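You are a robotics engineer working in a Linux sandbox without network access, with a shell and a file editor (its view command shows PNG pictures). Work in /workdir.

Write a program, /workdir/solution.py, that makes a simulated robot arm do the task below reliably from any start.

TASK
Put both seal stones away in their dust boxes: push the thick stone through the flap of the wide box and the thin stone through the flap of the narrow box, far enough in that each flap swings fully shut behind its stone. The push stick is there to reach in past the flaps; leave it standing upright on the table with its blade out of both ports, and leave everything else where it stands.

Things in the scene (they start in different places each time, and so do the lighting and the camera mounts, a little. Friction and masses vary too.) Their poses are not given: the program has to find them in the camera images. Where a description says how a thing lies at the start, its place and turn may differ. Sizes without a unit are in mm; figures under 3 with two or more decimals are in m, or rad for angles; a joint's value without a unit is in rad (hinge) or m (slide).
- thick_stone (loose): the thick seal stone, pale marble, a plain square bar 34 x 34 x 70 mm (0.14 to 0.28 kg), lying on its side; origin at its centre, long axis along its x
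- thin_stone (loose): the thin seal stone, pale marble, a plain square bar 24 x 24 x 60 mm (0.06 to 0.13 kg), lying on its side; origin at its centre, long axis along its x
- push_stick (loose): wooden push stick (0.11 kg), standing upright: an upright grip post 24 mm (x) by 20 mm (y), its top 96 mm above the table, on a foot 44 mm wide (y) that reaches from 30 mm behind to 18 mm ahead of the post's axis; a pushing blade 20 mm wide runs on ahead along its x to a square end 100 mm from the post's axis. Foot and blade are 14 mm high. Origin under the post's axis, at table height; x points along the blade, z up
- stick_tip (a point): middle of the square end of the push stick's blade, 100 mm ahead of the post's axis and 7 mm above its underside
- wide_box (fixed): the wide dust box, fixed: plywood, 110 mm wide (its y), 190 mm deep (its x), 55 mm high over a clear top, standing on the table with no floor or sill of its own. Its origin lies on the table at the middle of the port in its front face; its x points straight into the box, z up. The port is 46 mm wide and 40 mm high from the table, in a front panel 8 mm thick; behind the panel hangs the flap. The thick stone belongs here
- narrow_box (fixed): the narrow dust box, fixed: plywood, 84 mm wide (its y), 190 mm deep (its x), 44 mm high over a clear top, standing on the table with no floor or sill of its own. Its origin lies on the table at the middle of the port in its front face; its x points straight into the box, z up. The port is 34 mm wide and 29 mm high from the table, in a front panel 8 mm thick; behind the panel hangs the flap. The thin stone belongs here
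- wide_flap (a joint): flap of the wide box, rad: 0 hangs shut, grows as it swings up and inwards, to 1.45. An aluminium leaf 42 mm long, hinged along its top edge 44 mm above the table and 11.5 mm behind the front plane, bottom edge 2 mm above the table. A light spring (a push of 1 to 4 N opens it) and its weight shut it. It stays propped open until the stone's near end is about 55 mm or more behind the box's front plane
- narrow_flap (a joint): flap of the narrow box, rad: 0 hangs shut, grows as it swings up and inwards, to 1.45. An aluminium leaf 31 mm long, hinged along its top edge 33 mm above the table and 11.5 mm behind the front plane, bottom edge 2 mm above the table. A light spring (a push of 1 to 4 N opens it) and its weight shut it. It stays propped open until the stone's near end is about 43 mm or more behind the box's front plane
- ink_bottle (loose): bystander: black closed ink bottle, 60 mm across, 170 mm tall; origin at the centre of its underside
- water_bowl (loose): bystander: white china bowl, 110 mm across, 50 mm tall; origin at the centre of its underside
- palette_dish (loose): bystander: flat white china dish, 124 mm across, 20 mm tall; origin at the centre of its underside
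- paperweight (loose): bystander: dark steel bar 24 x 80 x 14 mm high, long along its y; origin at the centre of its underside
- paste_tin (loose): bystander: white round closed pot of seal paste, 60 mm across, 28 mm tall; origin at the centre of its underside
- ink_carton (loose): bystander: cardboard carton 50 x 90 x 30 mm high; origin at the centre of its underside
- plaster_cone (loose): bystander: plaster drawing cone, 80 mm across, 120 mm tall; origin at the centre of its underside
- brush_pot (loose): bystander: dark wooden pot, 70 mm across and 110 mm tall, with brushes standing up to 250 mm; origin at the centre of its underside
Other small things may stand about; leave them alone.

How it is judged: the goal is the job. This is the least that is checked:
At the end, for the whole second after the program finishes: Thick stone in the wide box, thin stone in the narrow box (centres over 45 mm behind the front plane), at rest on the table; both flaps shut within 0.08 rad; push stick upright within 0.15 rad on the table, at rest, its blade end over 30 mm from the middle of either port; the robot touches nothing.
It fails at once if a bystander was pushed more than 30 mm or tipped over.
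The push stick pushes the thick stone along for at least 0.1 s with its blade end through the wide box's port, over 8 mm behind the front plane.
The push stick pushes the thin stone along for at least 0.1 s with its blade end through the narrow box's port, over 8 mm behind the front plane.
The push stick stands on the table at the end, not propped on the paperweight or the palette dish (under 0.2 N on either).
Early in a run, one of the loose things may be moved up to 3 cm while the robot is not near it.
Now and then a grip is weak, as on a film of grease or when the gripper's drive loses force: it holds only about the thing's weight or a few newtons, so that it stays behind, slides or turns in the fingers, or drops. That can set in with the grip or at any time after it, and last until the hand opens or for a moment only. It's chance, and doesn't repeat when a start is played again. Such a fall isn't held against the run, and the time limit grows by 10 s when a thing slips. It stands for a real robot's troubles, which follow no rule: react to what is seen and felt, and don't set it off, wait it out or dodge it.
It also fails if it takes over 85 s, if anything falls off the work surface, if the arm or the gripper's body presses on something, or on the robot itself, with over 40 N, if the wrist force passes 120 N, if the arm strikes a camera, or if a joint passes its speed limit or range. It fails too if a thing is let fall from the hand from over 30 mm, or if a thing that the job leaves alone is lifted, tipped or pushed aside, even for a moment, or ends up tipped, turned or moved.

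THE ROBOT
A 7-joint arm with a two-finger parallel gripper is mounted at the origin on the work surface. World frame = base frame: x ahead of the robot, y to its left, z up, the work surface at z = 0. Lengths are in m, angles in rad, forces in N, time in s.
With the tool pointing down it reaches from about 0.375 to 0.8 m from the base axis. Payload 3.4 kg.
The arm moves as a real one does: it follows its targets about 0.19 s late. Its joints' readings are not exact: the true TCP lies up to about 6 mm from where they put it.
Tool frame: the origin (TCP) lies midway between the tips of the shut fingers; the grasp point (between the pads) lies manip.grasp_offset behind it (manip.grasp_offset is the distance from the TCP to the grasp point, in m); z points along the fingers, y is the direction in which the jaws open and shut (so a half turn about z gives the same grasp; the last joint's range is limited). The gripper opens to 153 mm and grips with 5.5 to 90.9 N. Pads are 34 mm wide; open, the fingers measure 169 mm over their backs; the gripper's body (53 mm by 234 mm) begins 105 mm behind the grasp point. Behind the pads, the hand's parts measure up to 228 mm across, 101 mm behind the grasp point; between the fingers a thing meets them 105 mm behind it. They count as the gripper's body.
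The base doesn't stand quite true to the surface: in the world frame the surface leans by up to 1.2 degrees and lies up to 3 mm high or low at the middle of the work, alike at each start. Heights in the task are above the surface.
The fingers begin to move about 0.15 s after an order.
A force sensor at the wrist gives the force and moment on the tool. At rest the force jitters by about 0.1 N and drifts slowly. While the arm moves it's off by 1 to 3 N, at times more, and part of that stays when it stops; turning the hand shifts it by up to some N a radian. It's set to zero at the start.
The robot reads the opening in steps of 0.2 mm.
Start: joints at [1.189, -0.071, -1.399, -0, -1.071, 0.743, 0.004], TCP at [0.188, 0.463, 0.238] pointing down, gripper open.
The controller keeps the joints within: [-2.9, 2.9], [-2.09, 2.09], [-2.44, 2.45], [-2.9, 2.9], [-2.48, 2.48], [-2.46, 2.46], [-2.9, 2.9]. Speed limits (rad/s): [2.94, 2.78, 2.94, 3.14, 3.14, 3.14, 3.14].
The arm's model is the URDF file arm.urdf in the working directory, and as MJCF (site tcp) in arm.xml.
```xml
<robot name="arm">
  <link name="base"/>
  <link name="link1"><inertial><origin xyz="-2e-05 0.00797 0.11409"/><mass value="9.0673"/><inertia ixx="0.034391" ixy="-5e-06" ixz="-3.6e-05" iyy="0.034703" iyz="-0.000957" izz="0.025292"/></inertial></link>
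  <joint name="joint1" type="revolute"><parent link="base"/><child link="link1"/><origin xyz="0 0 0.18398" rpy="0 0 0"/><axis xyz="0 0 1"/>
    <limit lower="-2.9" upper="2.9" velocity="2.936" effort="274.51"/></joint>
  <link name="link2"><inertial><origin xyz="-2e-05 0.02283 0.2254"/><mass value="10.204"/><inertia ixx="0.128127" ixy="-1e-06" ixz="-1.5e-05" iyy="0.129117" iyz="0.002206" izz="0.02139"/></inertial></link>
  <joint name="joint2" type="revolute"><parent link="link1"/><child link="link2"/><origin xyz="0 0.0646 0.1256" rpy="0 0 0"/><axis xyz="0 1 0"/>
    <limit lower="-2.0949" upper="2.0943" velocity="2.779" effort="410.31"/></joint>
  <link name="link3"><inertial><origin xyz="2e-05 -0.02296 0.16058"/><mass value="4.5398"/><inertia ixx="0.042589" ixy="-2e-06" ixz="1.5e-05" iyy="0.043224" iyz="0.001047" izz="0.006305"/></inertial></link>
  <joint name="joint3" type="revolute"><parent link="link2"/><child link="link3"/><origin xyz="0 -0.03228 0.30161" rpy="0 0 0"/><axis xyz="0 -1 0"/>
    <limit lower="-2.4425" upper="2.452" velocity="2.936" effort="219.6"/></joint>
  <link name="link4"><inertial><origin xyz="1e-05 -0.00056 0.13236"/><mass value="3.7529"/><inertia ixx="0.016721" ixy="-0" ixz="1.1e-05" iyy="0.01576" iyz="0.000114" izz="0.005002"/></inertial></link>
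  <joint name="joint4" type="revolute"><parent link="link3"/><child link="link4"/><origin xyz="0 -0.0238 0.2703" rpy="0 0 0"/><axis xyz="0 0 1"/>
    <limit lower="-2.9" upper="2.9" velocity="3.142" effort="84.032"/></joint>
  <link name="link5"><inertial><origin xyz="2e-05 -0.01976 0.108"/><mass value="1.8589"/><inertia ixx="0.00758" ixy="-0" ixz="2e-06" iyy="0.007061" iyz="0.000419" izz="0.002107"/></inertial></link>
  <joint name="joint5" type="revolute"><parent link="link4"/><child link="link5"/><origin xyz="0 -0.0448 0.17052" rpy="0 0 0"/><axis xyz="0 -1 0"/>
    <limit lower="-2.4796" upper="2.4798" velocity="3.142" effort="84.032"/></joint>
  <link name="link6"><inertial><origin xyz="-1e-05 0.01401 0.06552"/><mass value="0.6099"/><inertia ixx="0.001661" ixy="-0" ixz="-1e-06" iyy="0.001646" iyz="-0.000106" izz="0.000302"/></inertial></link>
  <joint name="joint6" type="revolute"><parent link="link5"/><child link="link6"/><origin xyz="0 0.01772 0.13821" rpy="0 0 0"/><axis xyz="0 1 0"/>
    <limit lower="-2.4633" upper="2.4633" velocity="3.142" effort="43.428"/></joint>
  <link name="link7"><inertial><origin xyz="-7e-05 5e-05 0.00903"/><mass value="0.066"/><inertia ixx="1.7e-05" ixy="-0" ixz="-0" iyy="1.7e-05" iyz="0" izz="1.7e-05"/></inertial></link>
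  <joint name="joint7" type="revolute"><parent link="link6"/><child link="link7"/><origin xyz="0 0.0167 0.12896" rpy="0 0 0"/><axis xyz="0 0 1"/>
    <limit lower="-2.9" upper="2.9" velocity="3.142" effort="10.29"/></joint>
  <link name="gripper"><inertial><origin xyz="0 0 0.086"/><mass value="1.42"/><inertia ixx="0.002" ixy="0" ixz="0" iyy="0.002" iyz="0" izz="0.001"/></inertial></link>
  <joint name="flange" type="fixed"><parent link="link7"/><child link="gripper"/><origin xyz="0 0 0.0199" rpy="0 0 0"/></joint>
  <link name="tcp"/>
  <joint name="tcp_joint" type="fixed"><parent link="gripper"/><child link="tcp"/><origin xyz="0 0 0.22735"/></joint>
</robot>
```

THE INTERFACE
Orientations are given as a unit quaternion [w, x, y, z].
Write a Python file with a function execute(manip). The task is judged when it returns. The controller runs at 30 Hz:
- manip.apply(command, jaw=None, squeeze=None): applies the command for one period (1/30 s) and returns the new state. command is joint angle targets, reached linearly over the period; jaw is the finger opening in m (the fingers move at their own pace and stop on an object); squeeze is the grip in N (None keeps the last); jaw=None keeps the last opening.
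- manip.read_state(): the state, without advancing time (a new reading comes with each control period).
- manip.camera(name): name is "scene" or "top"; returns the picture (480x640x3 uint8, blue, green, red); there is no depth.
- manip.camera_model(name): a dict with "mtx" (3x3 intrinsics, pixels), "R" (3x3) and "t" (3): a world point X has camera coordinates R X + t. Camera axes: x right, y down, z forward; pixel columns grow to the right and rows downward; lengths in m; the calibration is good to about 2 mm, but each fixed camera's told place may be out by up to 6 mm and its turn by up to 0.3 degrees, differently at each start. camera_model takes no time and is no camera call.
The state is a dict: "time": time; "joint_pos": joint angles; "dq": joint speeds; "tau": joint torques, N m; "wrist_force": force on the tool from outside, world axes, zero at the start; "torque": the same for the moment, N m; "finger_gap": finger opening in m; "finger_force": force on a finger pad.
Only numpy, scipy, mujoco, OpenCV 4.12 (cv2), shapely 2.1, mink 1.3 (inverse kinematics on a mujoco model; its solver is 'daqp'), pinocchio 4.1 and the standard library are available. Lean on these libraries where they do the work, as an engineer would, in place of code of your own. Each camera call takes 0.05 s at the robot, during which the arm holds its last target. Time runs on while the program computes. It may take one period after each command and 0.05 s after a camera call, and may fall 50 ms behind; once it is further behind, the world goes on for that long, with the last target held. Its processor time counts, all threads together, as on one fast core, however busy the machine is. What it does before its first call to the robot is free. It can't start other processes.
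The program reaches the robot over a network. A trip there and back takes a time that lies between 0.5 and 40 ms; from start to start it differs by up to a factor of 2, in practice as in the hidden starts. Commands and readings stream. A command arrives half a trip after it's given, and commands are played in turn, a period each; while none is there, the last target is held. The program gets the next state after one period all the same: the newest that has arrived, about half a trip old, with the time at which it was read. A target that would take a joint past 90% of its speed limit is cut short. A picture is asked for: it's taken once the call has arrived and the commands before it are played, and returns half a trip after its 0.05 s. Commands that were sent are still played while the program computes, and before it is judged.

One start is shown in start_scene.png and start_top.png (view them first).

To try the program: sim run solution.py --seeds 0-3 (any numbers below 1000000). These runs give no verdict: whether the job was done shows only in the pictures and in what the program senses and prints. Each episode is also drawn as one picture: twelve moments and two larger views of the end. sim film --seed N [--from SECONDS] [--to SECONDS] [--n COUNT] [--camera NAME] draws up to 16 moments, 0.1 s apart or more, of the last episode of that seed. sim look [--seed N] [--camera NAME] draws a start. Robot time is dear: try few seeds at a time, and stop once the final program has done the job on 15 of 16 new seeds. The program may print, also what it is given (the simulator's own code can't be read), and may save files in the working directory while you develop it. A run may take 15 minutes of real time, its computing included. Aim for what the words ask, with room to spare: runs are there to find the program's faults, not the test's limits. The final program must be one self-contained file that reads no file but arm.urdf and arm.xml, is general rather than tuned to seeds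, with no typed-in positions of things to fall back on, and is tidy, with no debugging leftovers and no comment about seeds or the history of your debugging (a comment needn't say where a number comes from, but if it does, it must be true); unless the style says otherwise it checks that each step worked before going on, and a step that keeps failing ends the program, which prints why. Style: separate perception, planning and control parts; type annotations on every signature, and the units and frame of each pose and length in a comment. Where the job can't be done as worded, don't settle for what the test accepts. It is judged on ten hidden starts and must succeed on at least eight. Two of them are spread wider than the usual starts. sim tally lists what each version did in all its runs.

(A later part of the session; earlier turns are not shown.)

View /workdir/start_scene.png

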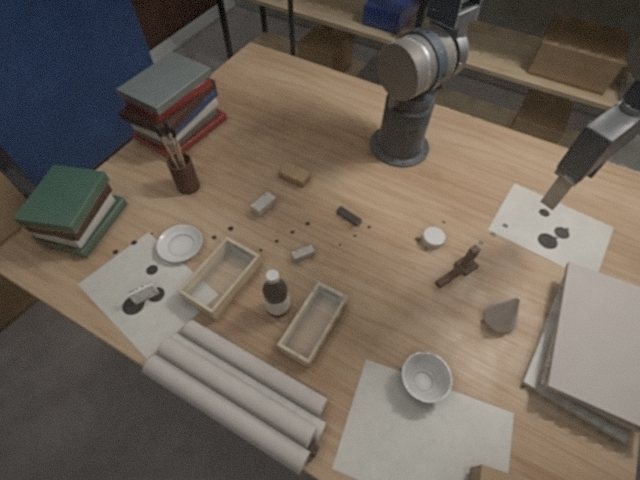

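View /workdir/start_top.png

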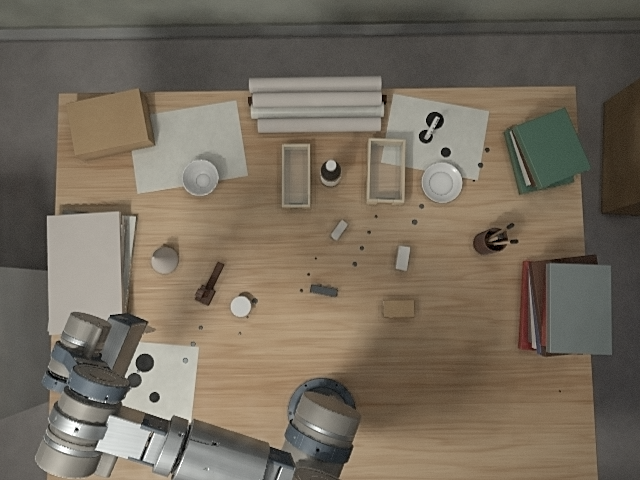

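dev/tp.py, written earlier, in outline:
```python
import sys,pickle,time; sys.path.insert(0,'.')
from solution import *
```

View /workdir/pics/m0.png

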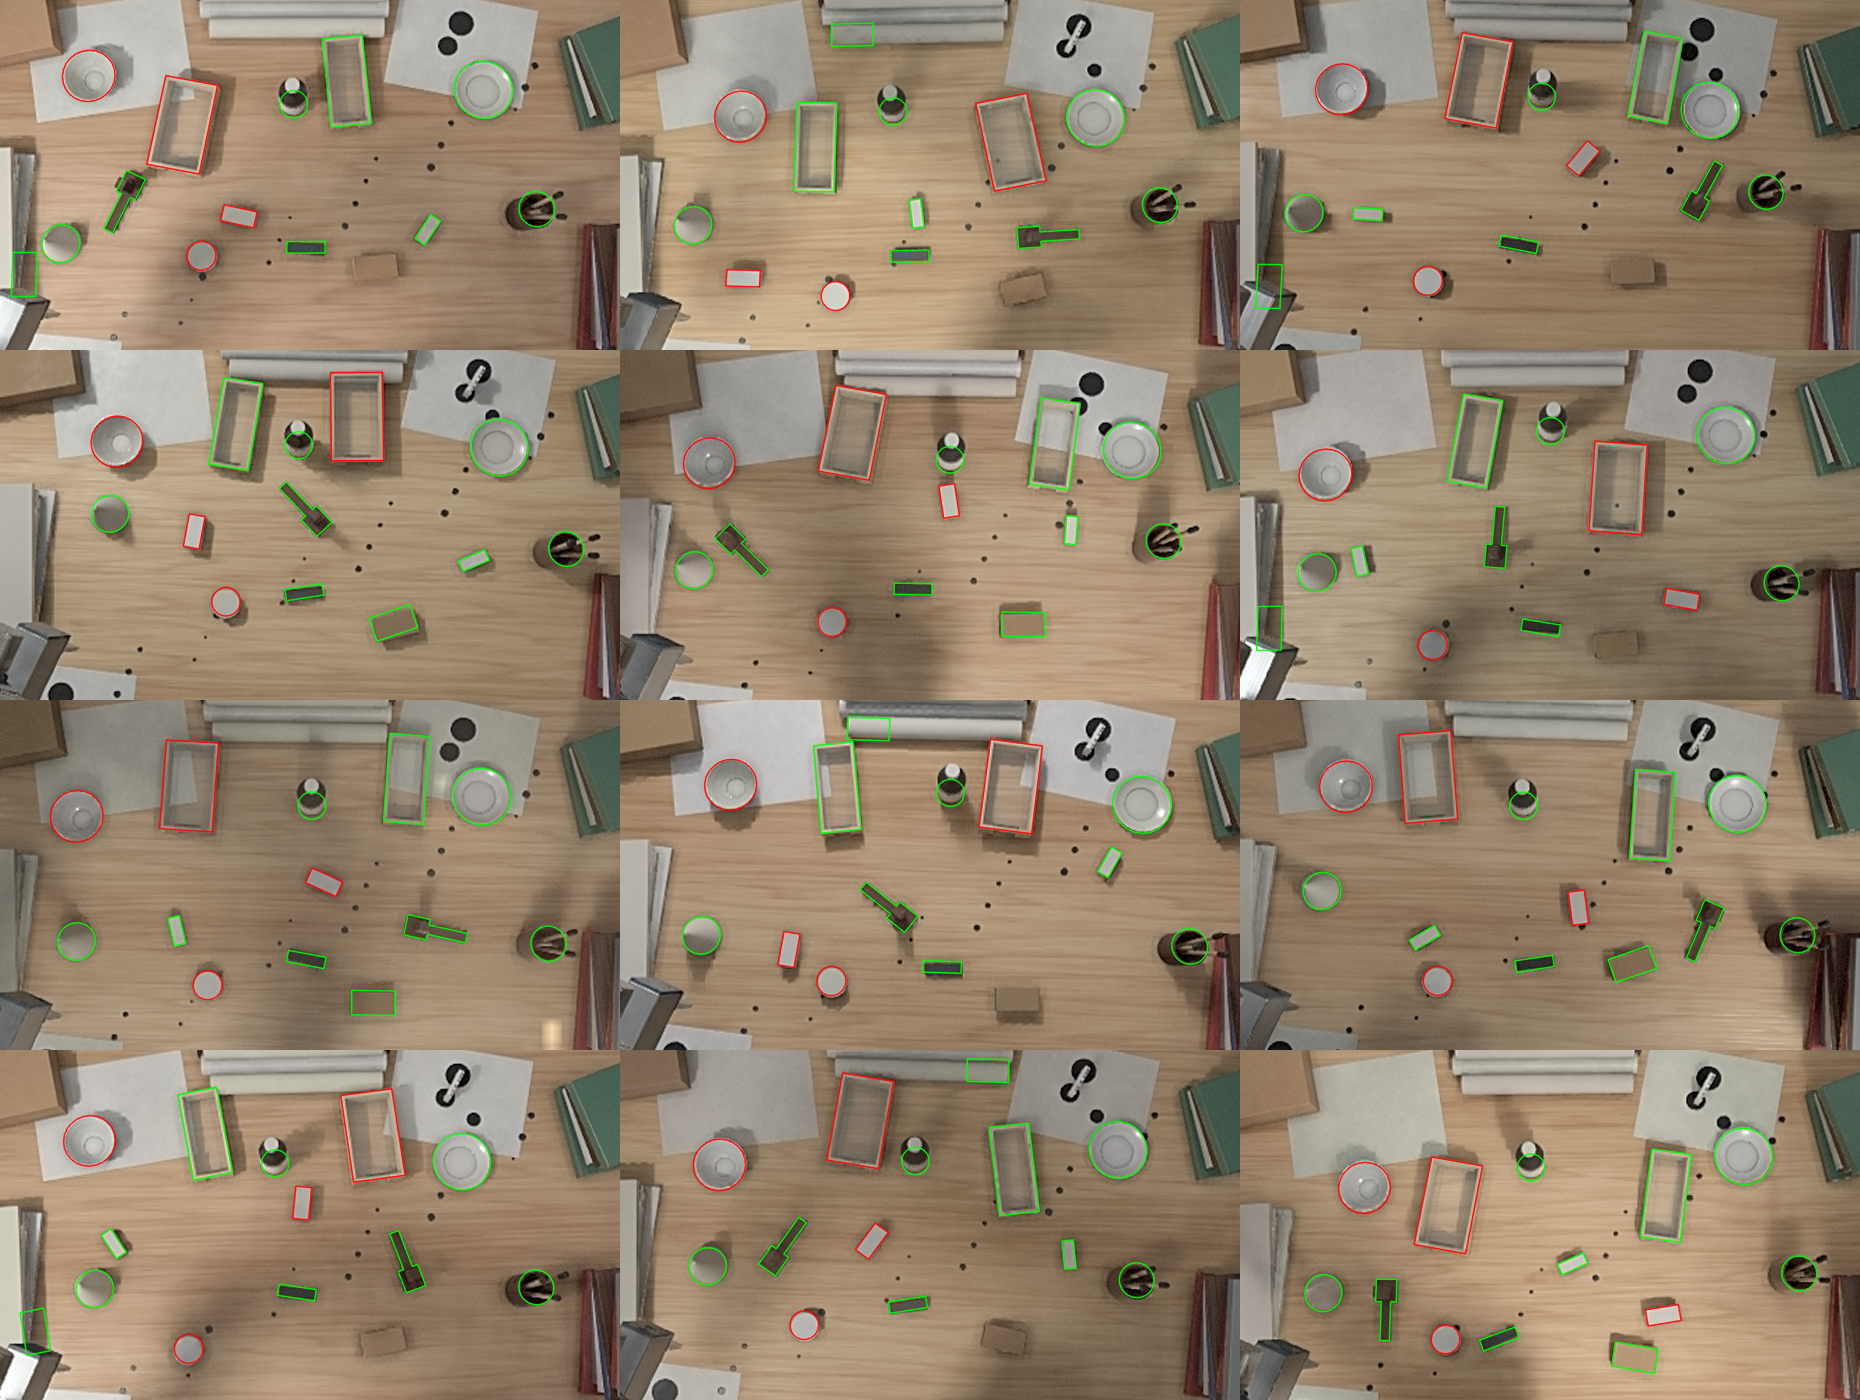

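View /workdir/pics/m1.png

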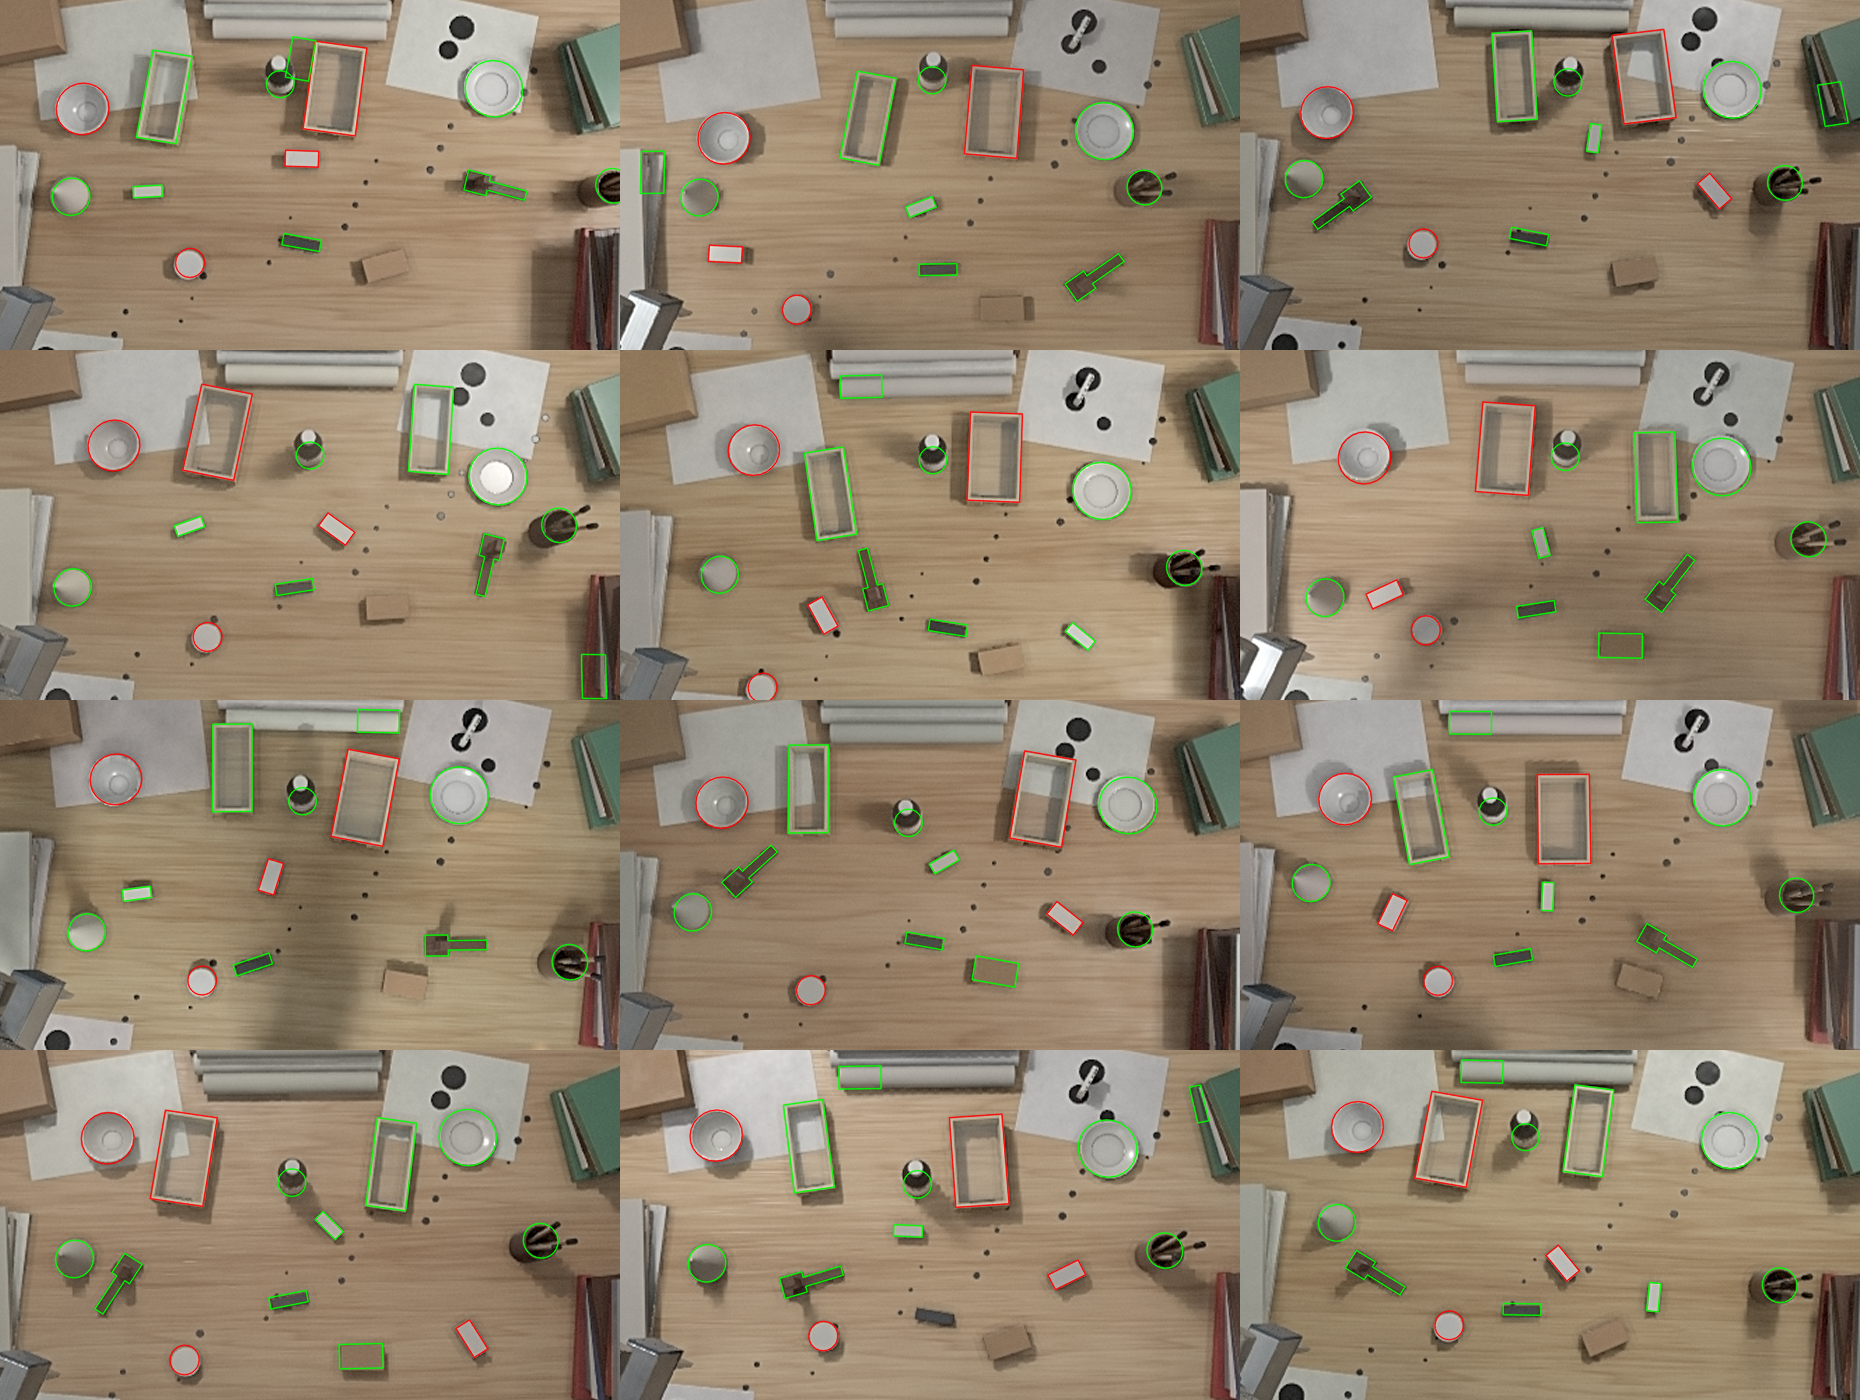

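```bash
cd /workdir; cat > dev/crop.py <<'E'
import sys; sys.path.insert(0,'dev')
from tp import *
cols=[]
for a in sys.argv[1:]:
    s,n=a.split(':'); d,P,V=load(int(s)); col=[]
    for v,k in zip(V,('top','scene')):
        p=fit_edges(n,P.poses[n],[v],P.screens(n,P.poses[n])); uv=v.camera.project(landmarks(n,p)); r=50 if n in BOXES else 25
        c=uv.mean(0).astype(int)-r; f=400/(2*r)
        im=np.clip(cv2.resize(np.mean(d['img'][k],0)[c[1]:c[1]+2*r,c[0]:c[0]+2*r],(400,400),interpolation=2)*1.6-50,0,255).astype('u1')
        for q in (uv-c+.5)*f-.5: cv2.circle(im,tuple(q.round().astype(int)),1,(0,0,255),-1)
        col.append(im)
    cols.append(np.vstack(col))
cv2.imwrite('pics/m.png',np.hstack(cols))
E
python dev/crop.py 16:thin_stone 21:thick_stone 23:thin_stone 17:narrow_box 19:wide_box
OMP_NUM_THREADS=1 python - <<'E'
import sys; sys.path.insert(0,'dev')
from tp import *
import cProfile,pstats
load(0); cProfile.run('load(1)','/tmp/p'); pstats.Stats('/tmp/p').sort_stats('tottime').print_stats(10)
E
```

View /workdir/pics/m.png

```text
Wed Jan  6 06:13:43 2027    /tmp/p

         61401 function calls (61223 primitive calls) in 3.264 seconds

   Ordered by: internal time
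   List reduced from 352 to 10 due to restriction <10>

   ncalls  tottime  percall  cumtime  percall filename:lineno(function)
      478    2.126    0.004    2.126    0.004 {filter2D}
      418    0.292    0.001    0.292    0.001 /workdir/solution.py:223(project)
     2863    0.115    0.000    0.115    0.000 {method 'reduce' of 'numpy.ufunc' objects}
      190    0.109    0.001    0.109    0.001 {remap}
      975    0.070    0.000    0.171    0.000 /workdir/solution.py:171(hides)
      642    0.051    0.000    2.833    0.004 /workdir/solution.py:375(<genexpr>)
      179    0.035    0.000    2.868    0.016 {built-in method builtins.sum}
        4    0.030    0.008    0.075    0.019 /workdir/solution.py:234(colour_maps)
       26    0.025    0.001    0.313    0.012 /workdir/solution.py:347(_edges)
```

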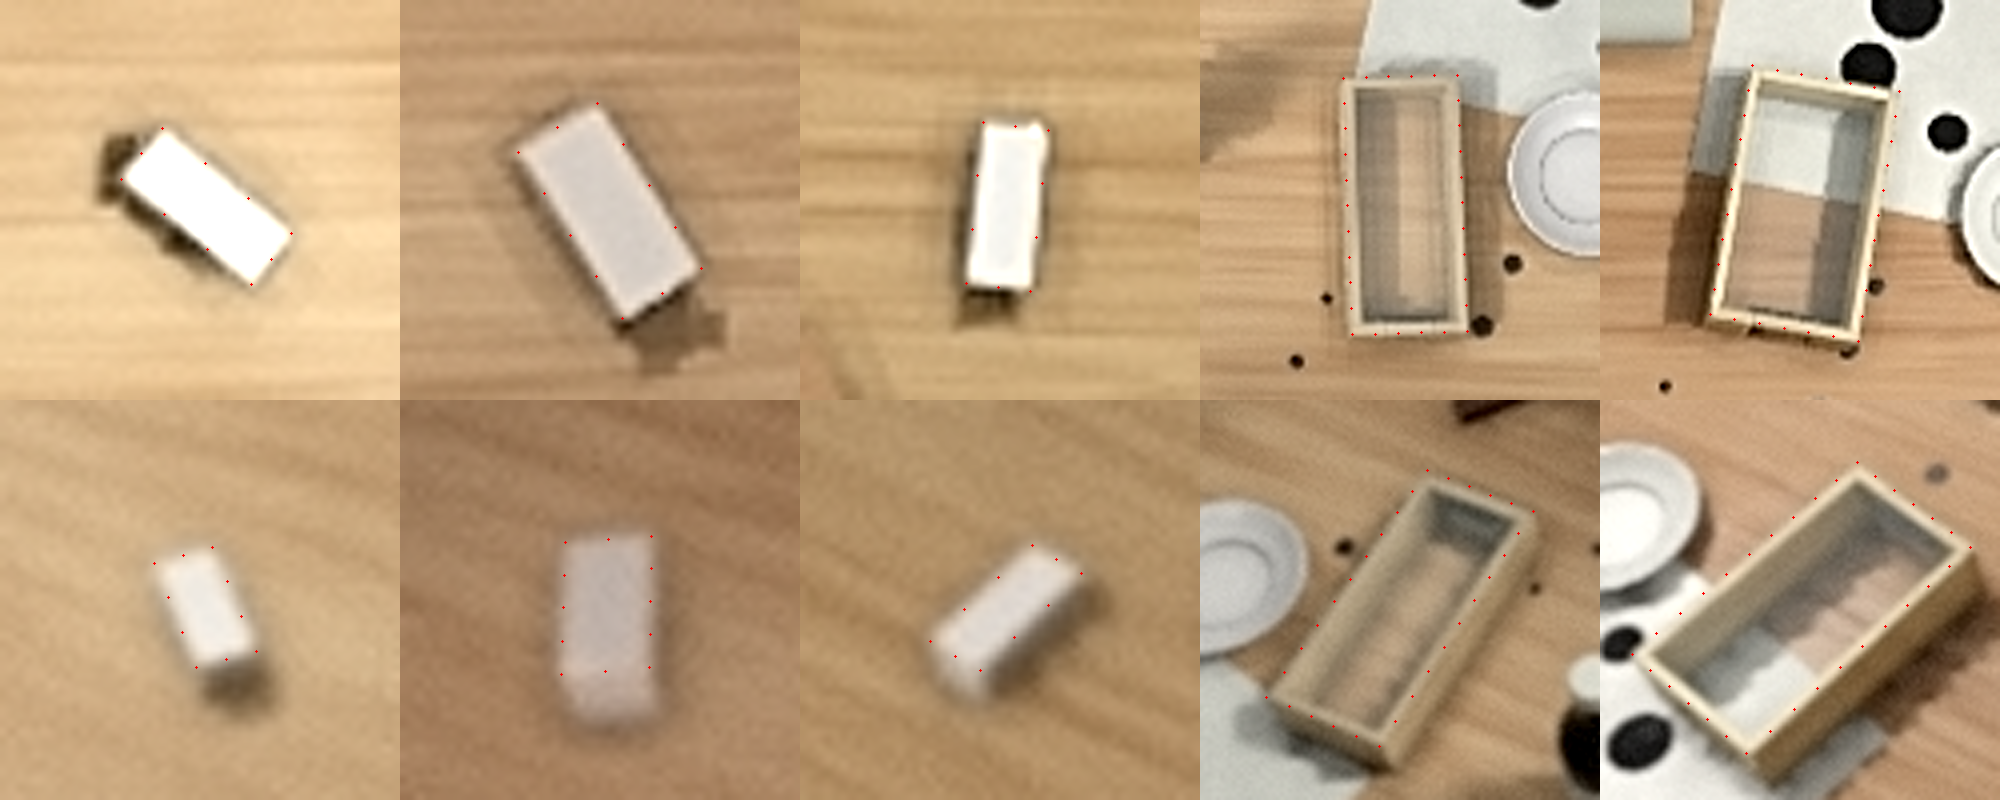

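```bash
cd /workdir; cat > dev/ba.py <<'E'
import sys; sys.path.insert(0,'dev')
from tp import *
W=pickle.load(open('data/worlds.pkl','rb')); obs=[]
N=(*BOXES,*STONES,STICK,'paste_tin')
for s in range(24):
    d=pickle.load(open(f'data/s{s}.pkl','rb')); P=Perception(); P.poses=W[s][0]
    P.cameras={n:Camera(c['mtx'],c['R'],c['t']) for n,c in d['cam'].items()}
    V=[P.view(n,np.mean(d['img'][n],0,dtype='f4'),[]) for n in('top','scene')]
    px=[];df=[]
    for n in N[:5]:
        c=[]
        for v in V:
            p0,sc=find_near(n,P.poses[n],.03,[v],.12); p=fit_edges(n,p0,[v],P.screens(n,p0)); c.append(landmarks(n,p).mean(0))
        px.append([v.camera.project(x) for v,x in zip(V,c)]); df.append((c[1]-c[0])[:2]*1e3)
        if n in BOXES: df.append((p-p0)[:2]*1e3)
    print(s,*df); obs.append(([v.camera for v in V],np.array(px)))
H=np.array([SOLIDS[n][0][1] for n in N[:5]])
def back(cam,uv,h,k,pl):
    r=np.c_[uv,np.ones(len(uv))]@np.linalg.inv(cam.intrinsics).T; r[:,:2]*=1-k*(r[:,:2]**2).sum(1,keepdims=True); r=r@cam.rotation
    X=cam.eye+r*((h-cam.eye[2])/r[:,2])[:,None]; z=h+pl[0]+pl[1]*(X[:,0]-.5)+pl[2]*X[:,1]
    return (cam.eye+r*((z-cam.eye[2])/r[:,2])[:,None])[:,:2]
def f(x,usek):
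    out=[]
    for i,(C,px) in enumerate(obs):
        c=x[6+12*i:18+12*i]; h=H+x[5]*np.array([1,1,0,0,0])
        out+=[(back(C[0].moved(c[:6]),px[:,0],h,x[0]*usek,x[2:5])-back(C[1].moved(c[6:]),px[:,1],h,x[1]*usek,x[2:5])).ravel()/.0005,c/np.tile([.003]*3+[.0025]*3,2)]
    return np.concatenate(out)
np.set_printoptions(precision=4)
for u in(0,1):
    r=least_squares(f,np.zeros(6+12*24),args=(u,),loss='soft_l1',x_scale=.01,max_nfev=25); print(r.cost,r.x[:6],np.median(np.abs(r.fun.reshape(24,-1)[:,:10]))*.5)
E
OMP_NUM_THREADS=1 python dev/ba.py
```

```text
0 [-14.   -2.7] [-6.2  4.3] [-13.5  -5.3] [2.3 1.9] [-12.9  -2.2] [-11.6  -3.2] [-14.1  -1.7]
1 [ 7.5 -9.4] [-3.5 -3. ] [  6.6 -10.6] [-4.   3.7] [ 11.  -10.2] [ 9.5 -8.3] [ 9.9 -6.9]
2 [-12.2   2.8] [-1.3  6.8] [-11.3   5.2] [-0.9 -0. ] [-7.7  5.2] [-7.4  2.9] [-7.5  9.3]
3 [-2.   3.9] [ 3.7 -0.9] [-2.   4.8] [-4.3  3.7] [0.8 5.1] [3.  7.5] [-0.3  5.4]
4 [-2.2  1.5] [ 3.1 -1.9] [ 1.7 -2.5] [-5.1 -5.2] [0.1 0.1] [ 2.3 -1.6] [-4.5  2.8]
5 [ 0.9 -4.6] [-2.2  2.1] [-1.4 -2.2] [-4.3  0.2] [ 4.1 -4.9] [-0.7 -2.7] [ 0.1 -3.2]
6 [2.6 3.2] [-1.7 -5. ] [3.1 1.9] [-1.6 -2. ] [4.6 3.3] [5.5 4.9] [4.4 4.6]
7 [-8.2  1.3] [4.3 1.5] [-6.4  2.4] [ 2.1 -1.3] [-2.5  6.1] [-7.5  2.9] [-5.2  4.5]
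8 [1.9 0.8] [-2.5  1.5] [ 2.2 -0.1] [-2.2 -6.5] [5.9 1.2] [7.6 0.7] [6.4 1.4]
9 [-11.8   0.7] [3.2 5.6] [-13.3   1.4] [2.  1.8] [-10.    2.1] [-11.5   2. ] [-8.2  3. ]
10 [-0.1  2.7] [4.5 2.6] [8.3 2.9] [ 0.6 -4.6] [2.8 3.6] [3.6 3.8] [1.8 3.1]
11 [ 3.9 -2.7] [-5.2 -4.3] [ 3.7 -3.6] [-5.2 -4.6] [ 6.5 -1.7] [ 4.8 -1.8] [ 4.9 -2.1]
12 [-0.9 -5.1] [ 4.4 -5.1] [-1.  -4.7] [-3.8 -1.2] [ 1.1 -3.5] [ 1.9 -4. ] [ 2.3 -3.7]
13 [-11.  -4.] [-5.  -0.3] [-10.3  -3.5] [-4.2  3.8] [-5.5 -3.1] [-7.3 -1.7] [-5.8  0.2]
14 [-0.1 -0.5] [ 4.8 -2.8] [-0.5 -1.3] [-3.4 -3.6] [3.4 3.1] [2.5 0.6] [ 2.4 -0.9]
15 [-1.4 -3.8] [-3.8 -4.8] [-0.8 -3. ] [ 4.6 -3.9] [ 2. -2.] [ 2.1 -2.9] [1.7 1.4]
16 [ 4.  13.1] [-1.5 -4.1] [ 4.4 12. ] [ 3.  -1.1] [ 9.5 12.8] [12.2 17.7] [ 7.2 12.1]
17 [10.  -6.9] [-5.3  1.7] [11.3 -8.1] [-2.4  5. ] [12.9 -6.6] [12.4 -6.2] [13.6 -6.1]
18 [-0.3 -0.7] [-3.5  1.4] [-0.4 -0.9] [ 4.7 -3.2] [2.7 1. ] [4.  0.5] [2.8 3.8]
19 [-10.2  -7.5] [-0.4 -8.4] [-9.2 -3.9] [-3.8 -5.9] [-8.3 -5.7] [-8.8 -5.2] [-9.  -4.2]
20 [-0.6  1.6] [-3.9 -5.8] [1.  2.5] [-2.3 -1.7] [4. 4.] [2.4 3.4] [2.9 4.6]
21 [-11.8  -9.1] [3.  4.8] [-9.5 -9.6] [ 4.5 -3.7] [-4.2 -5.9] [-8.9 -8.5] [-9.6 -8.4]
22 [-7.1  5. ] [1.4 3.7] [-8.1  4.1] [0.9 2.9] [-3.1  7.4] [-4.3  5.8] [-4.3  4.8]
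23 [-6.9  7.4] [ 1.4 -3.2] [-6.2  6.6] [ 1.8 -7.7] [-2.6  7.5] [-0.1  8.9] [-4.   6.5]
86.06632009495114 [-0.2124 -0.1541 -0.0008  0.0163  0.0024  0.0008] 0.18109708289057447
84.75722196661647 [0.0399 0.0072 0.0001 0.0161 0.0021 0.0009] 0.16679694746182805
```

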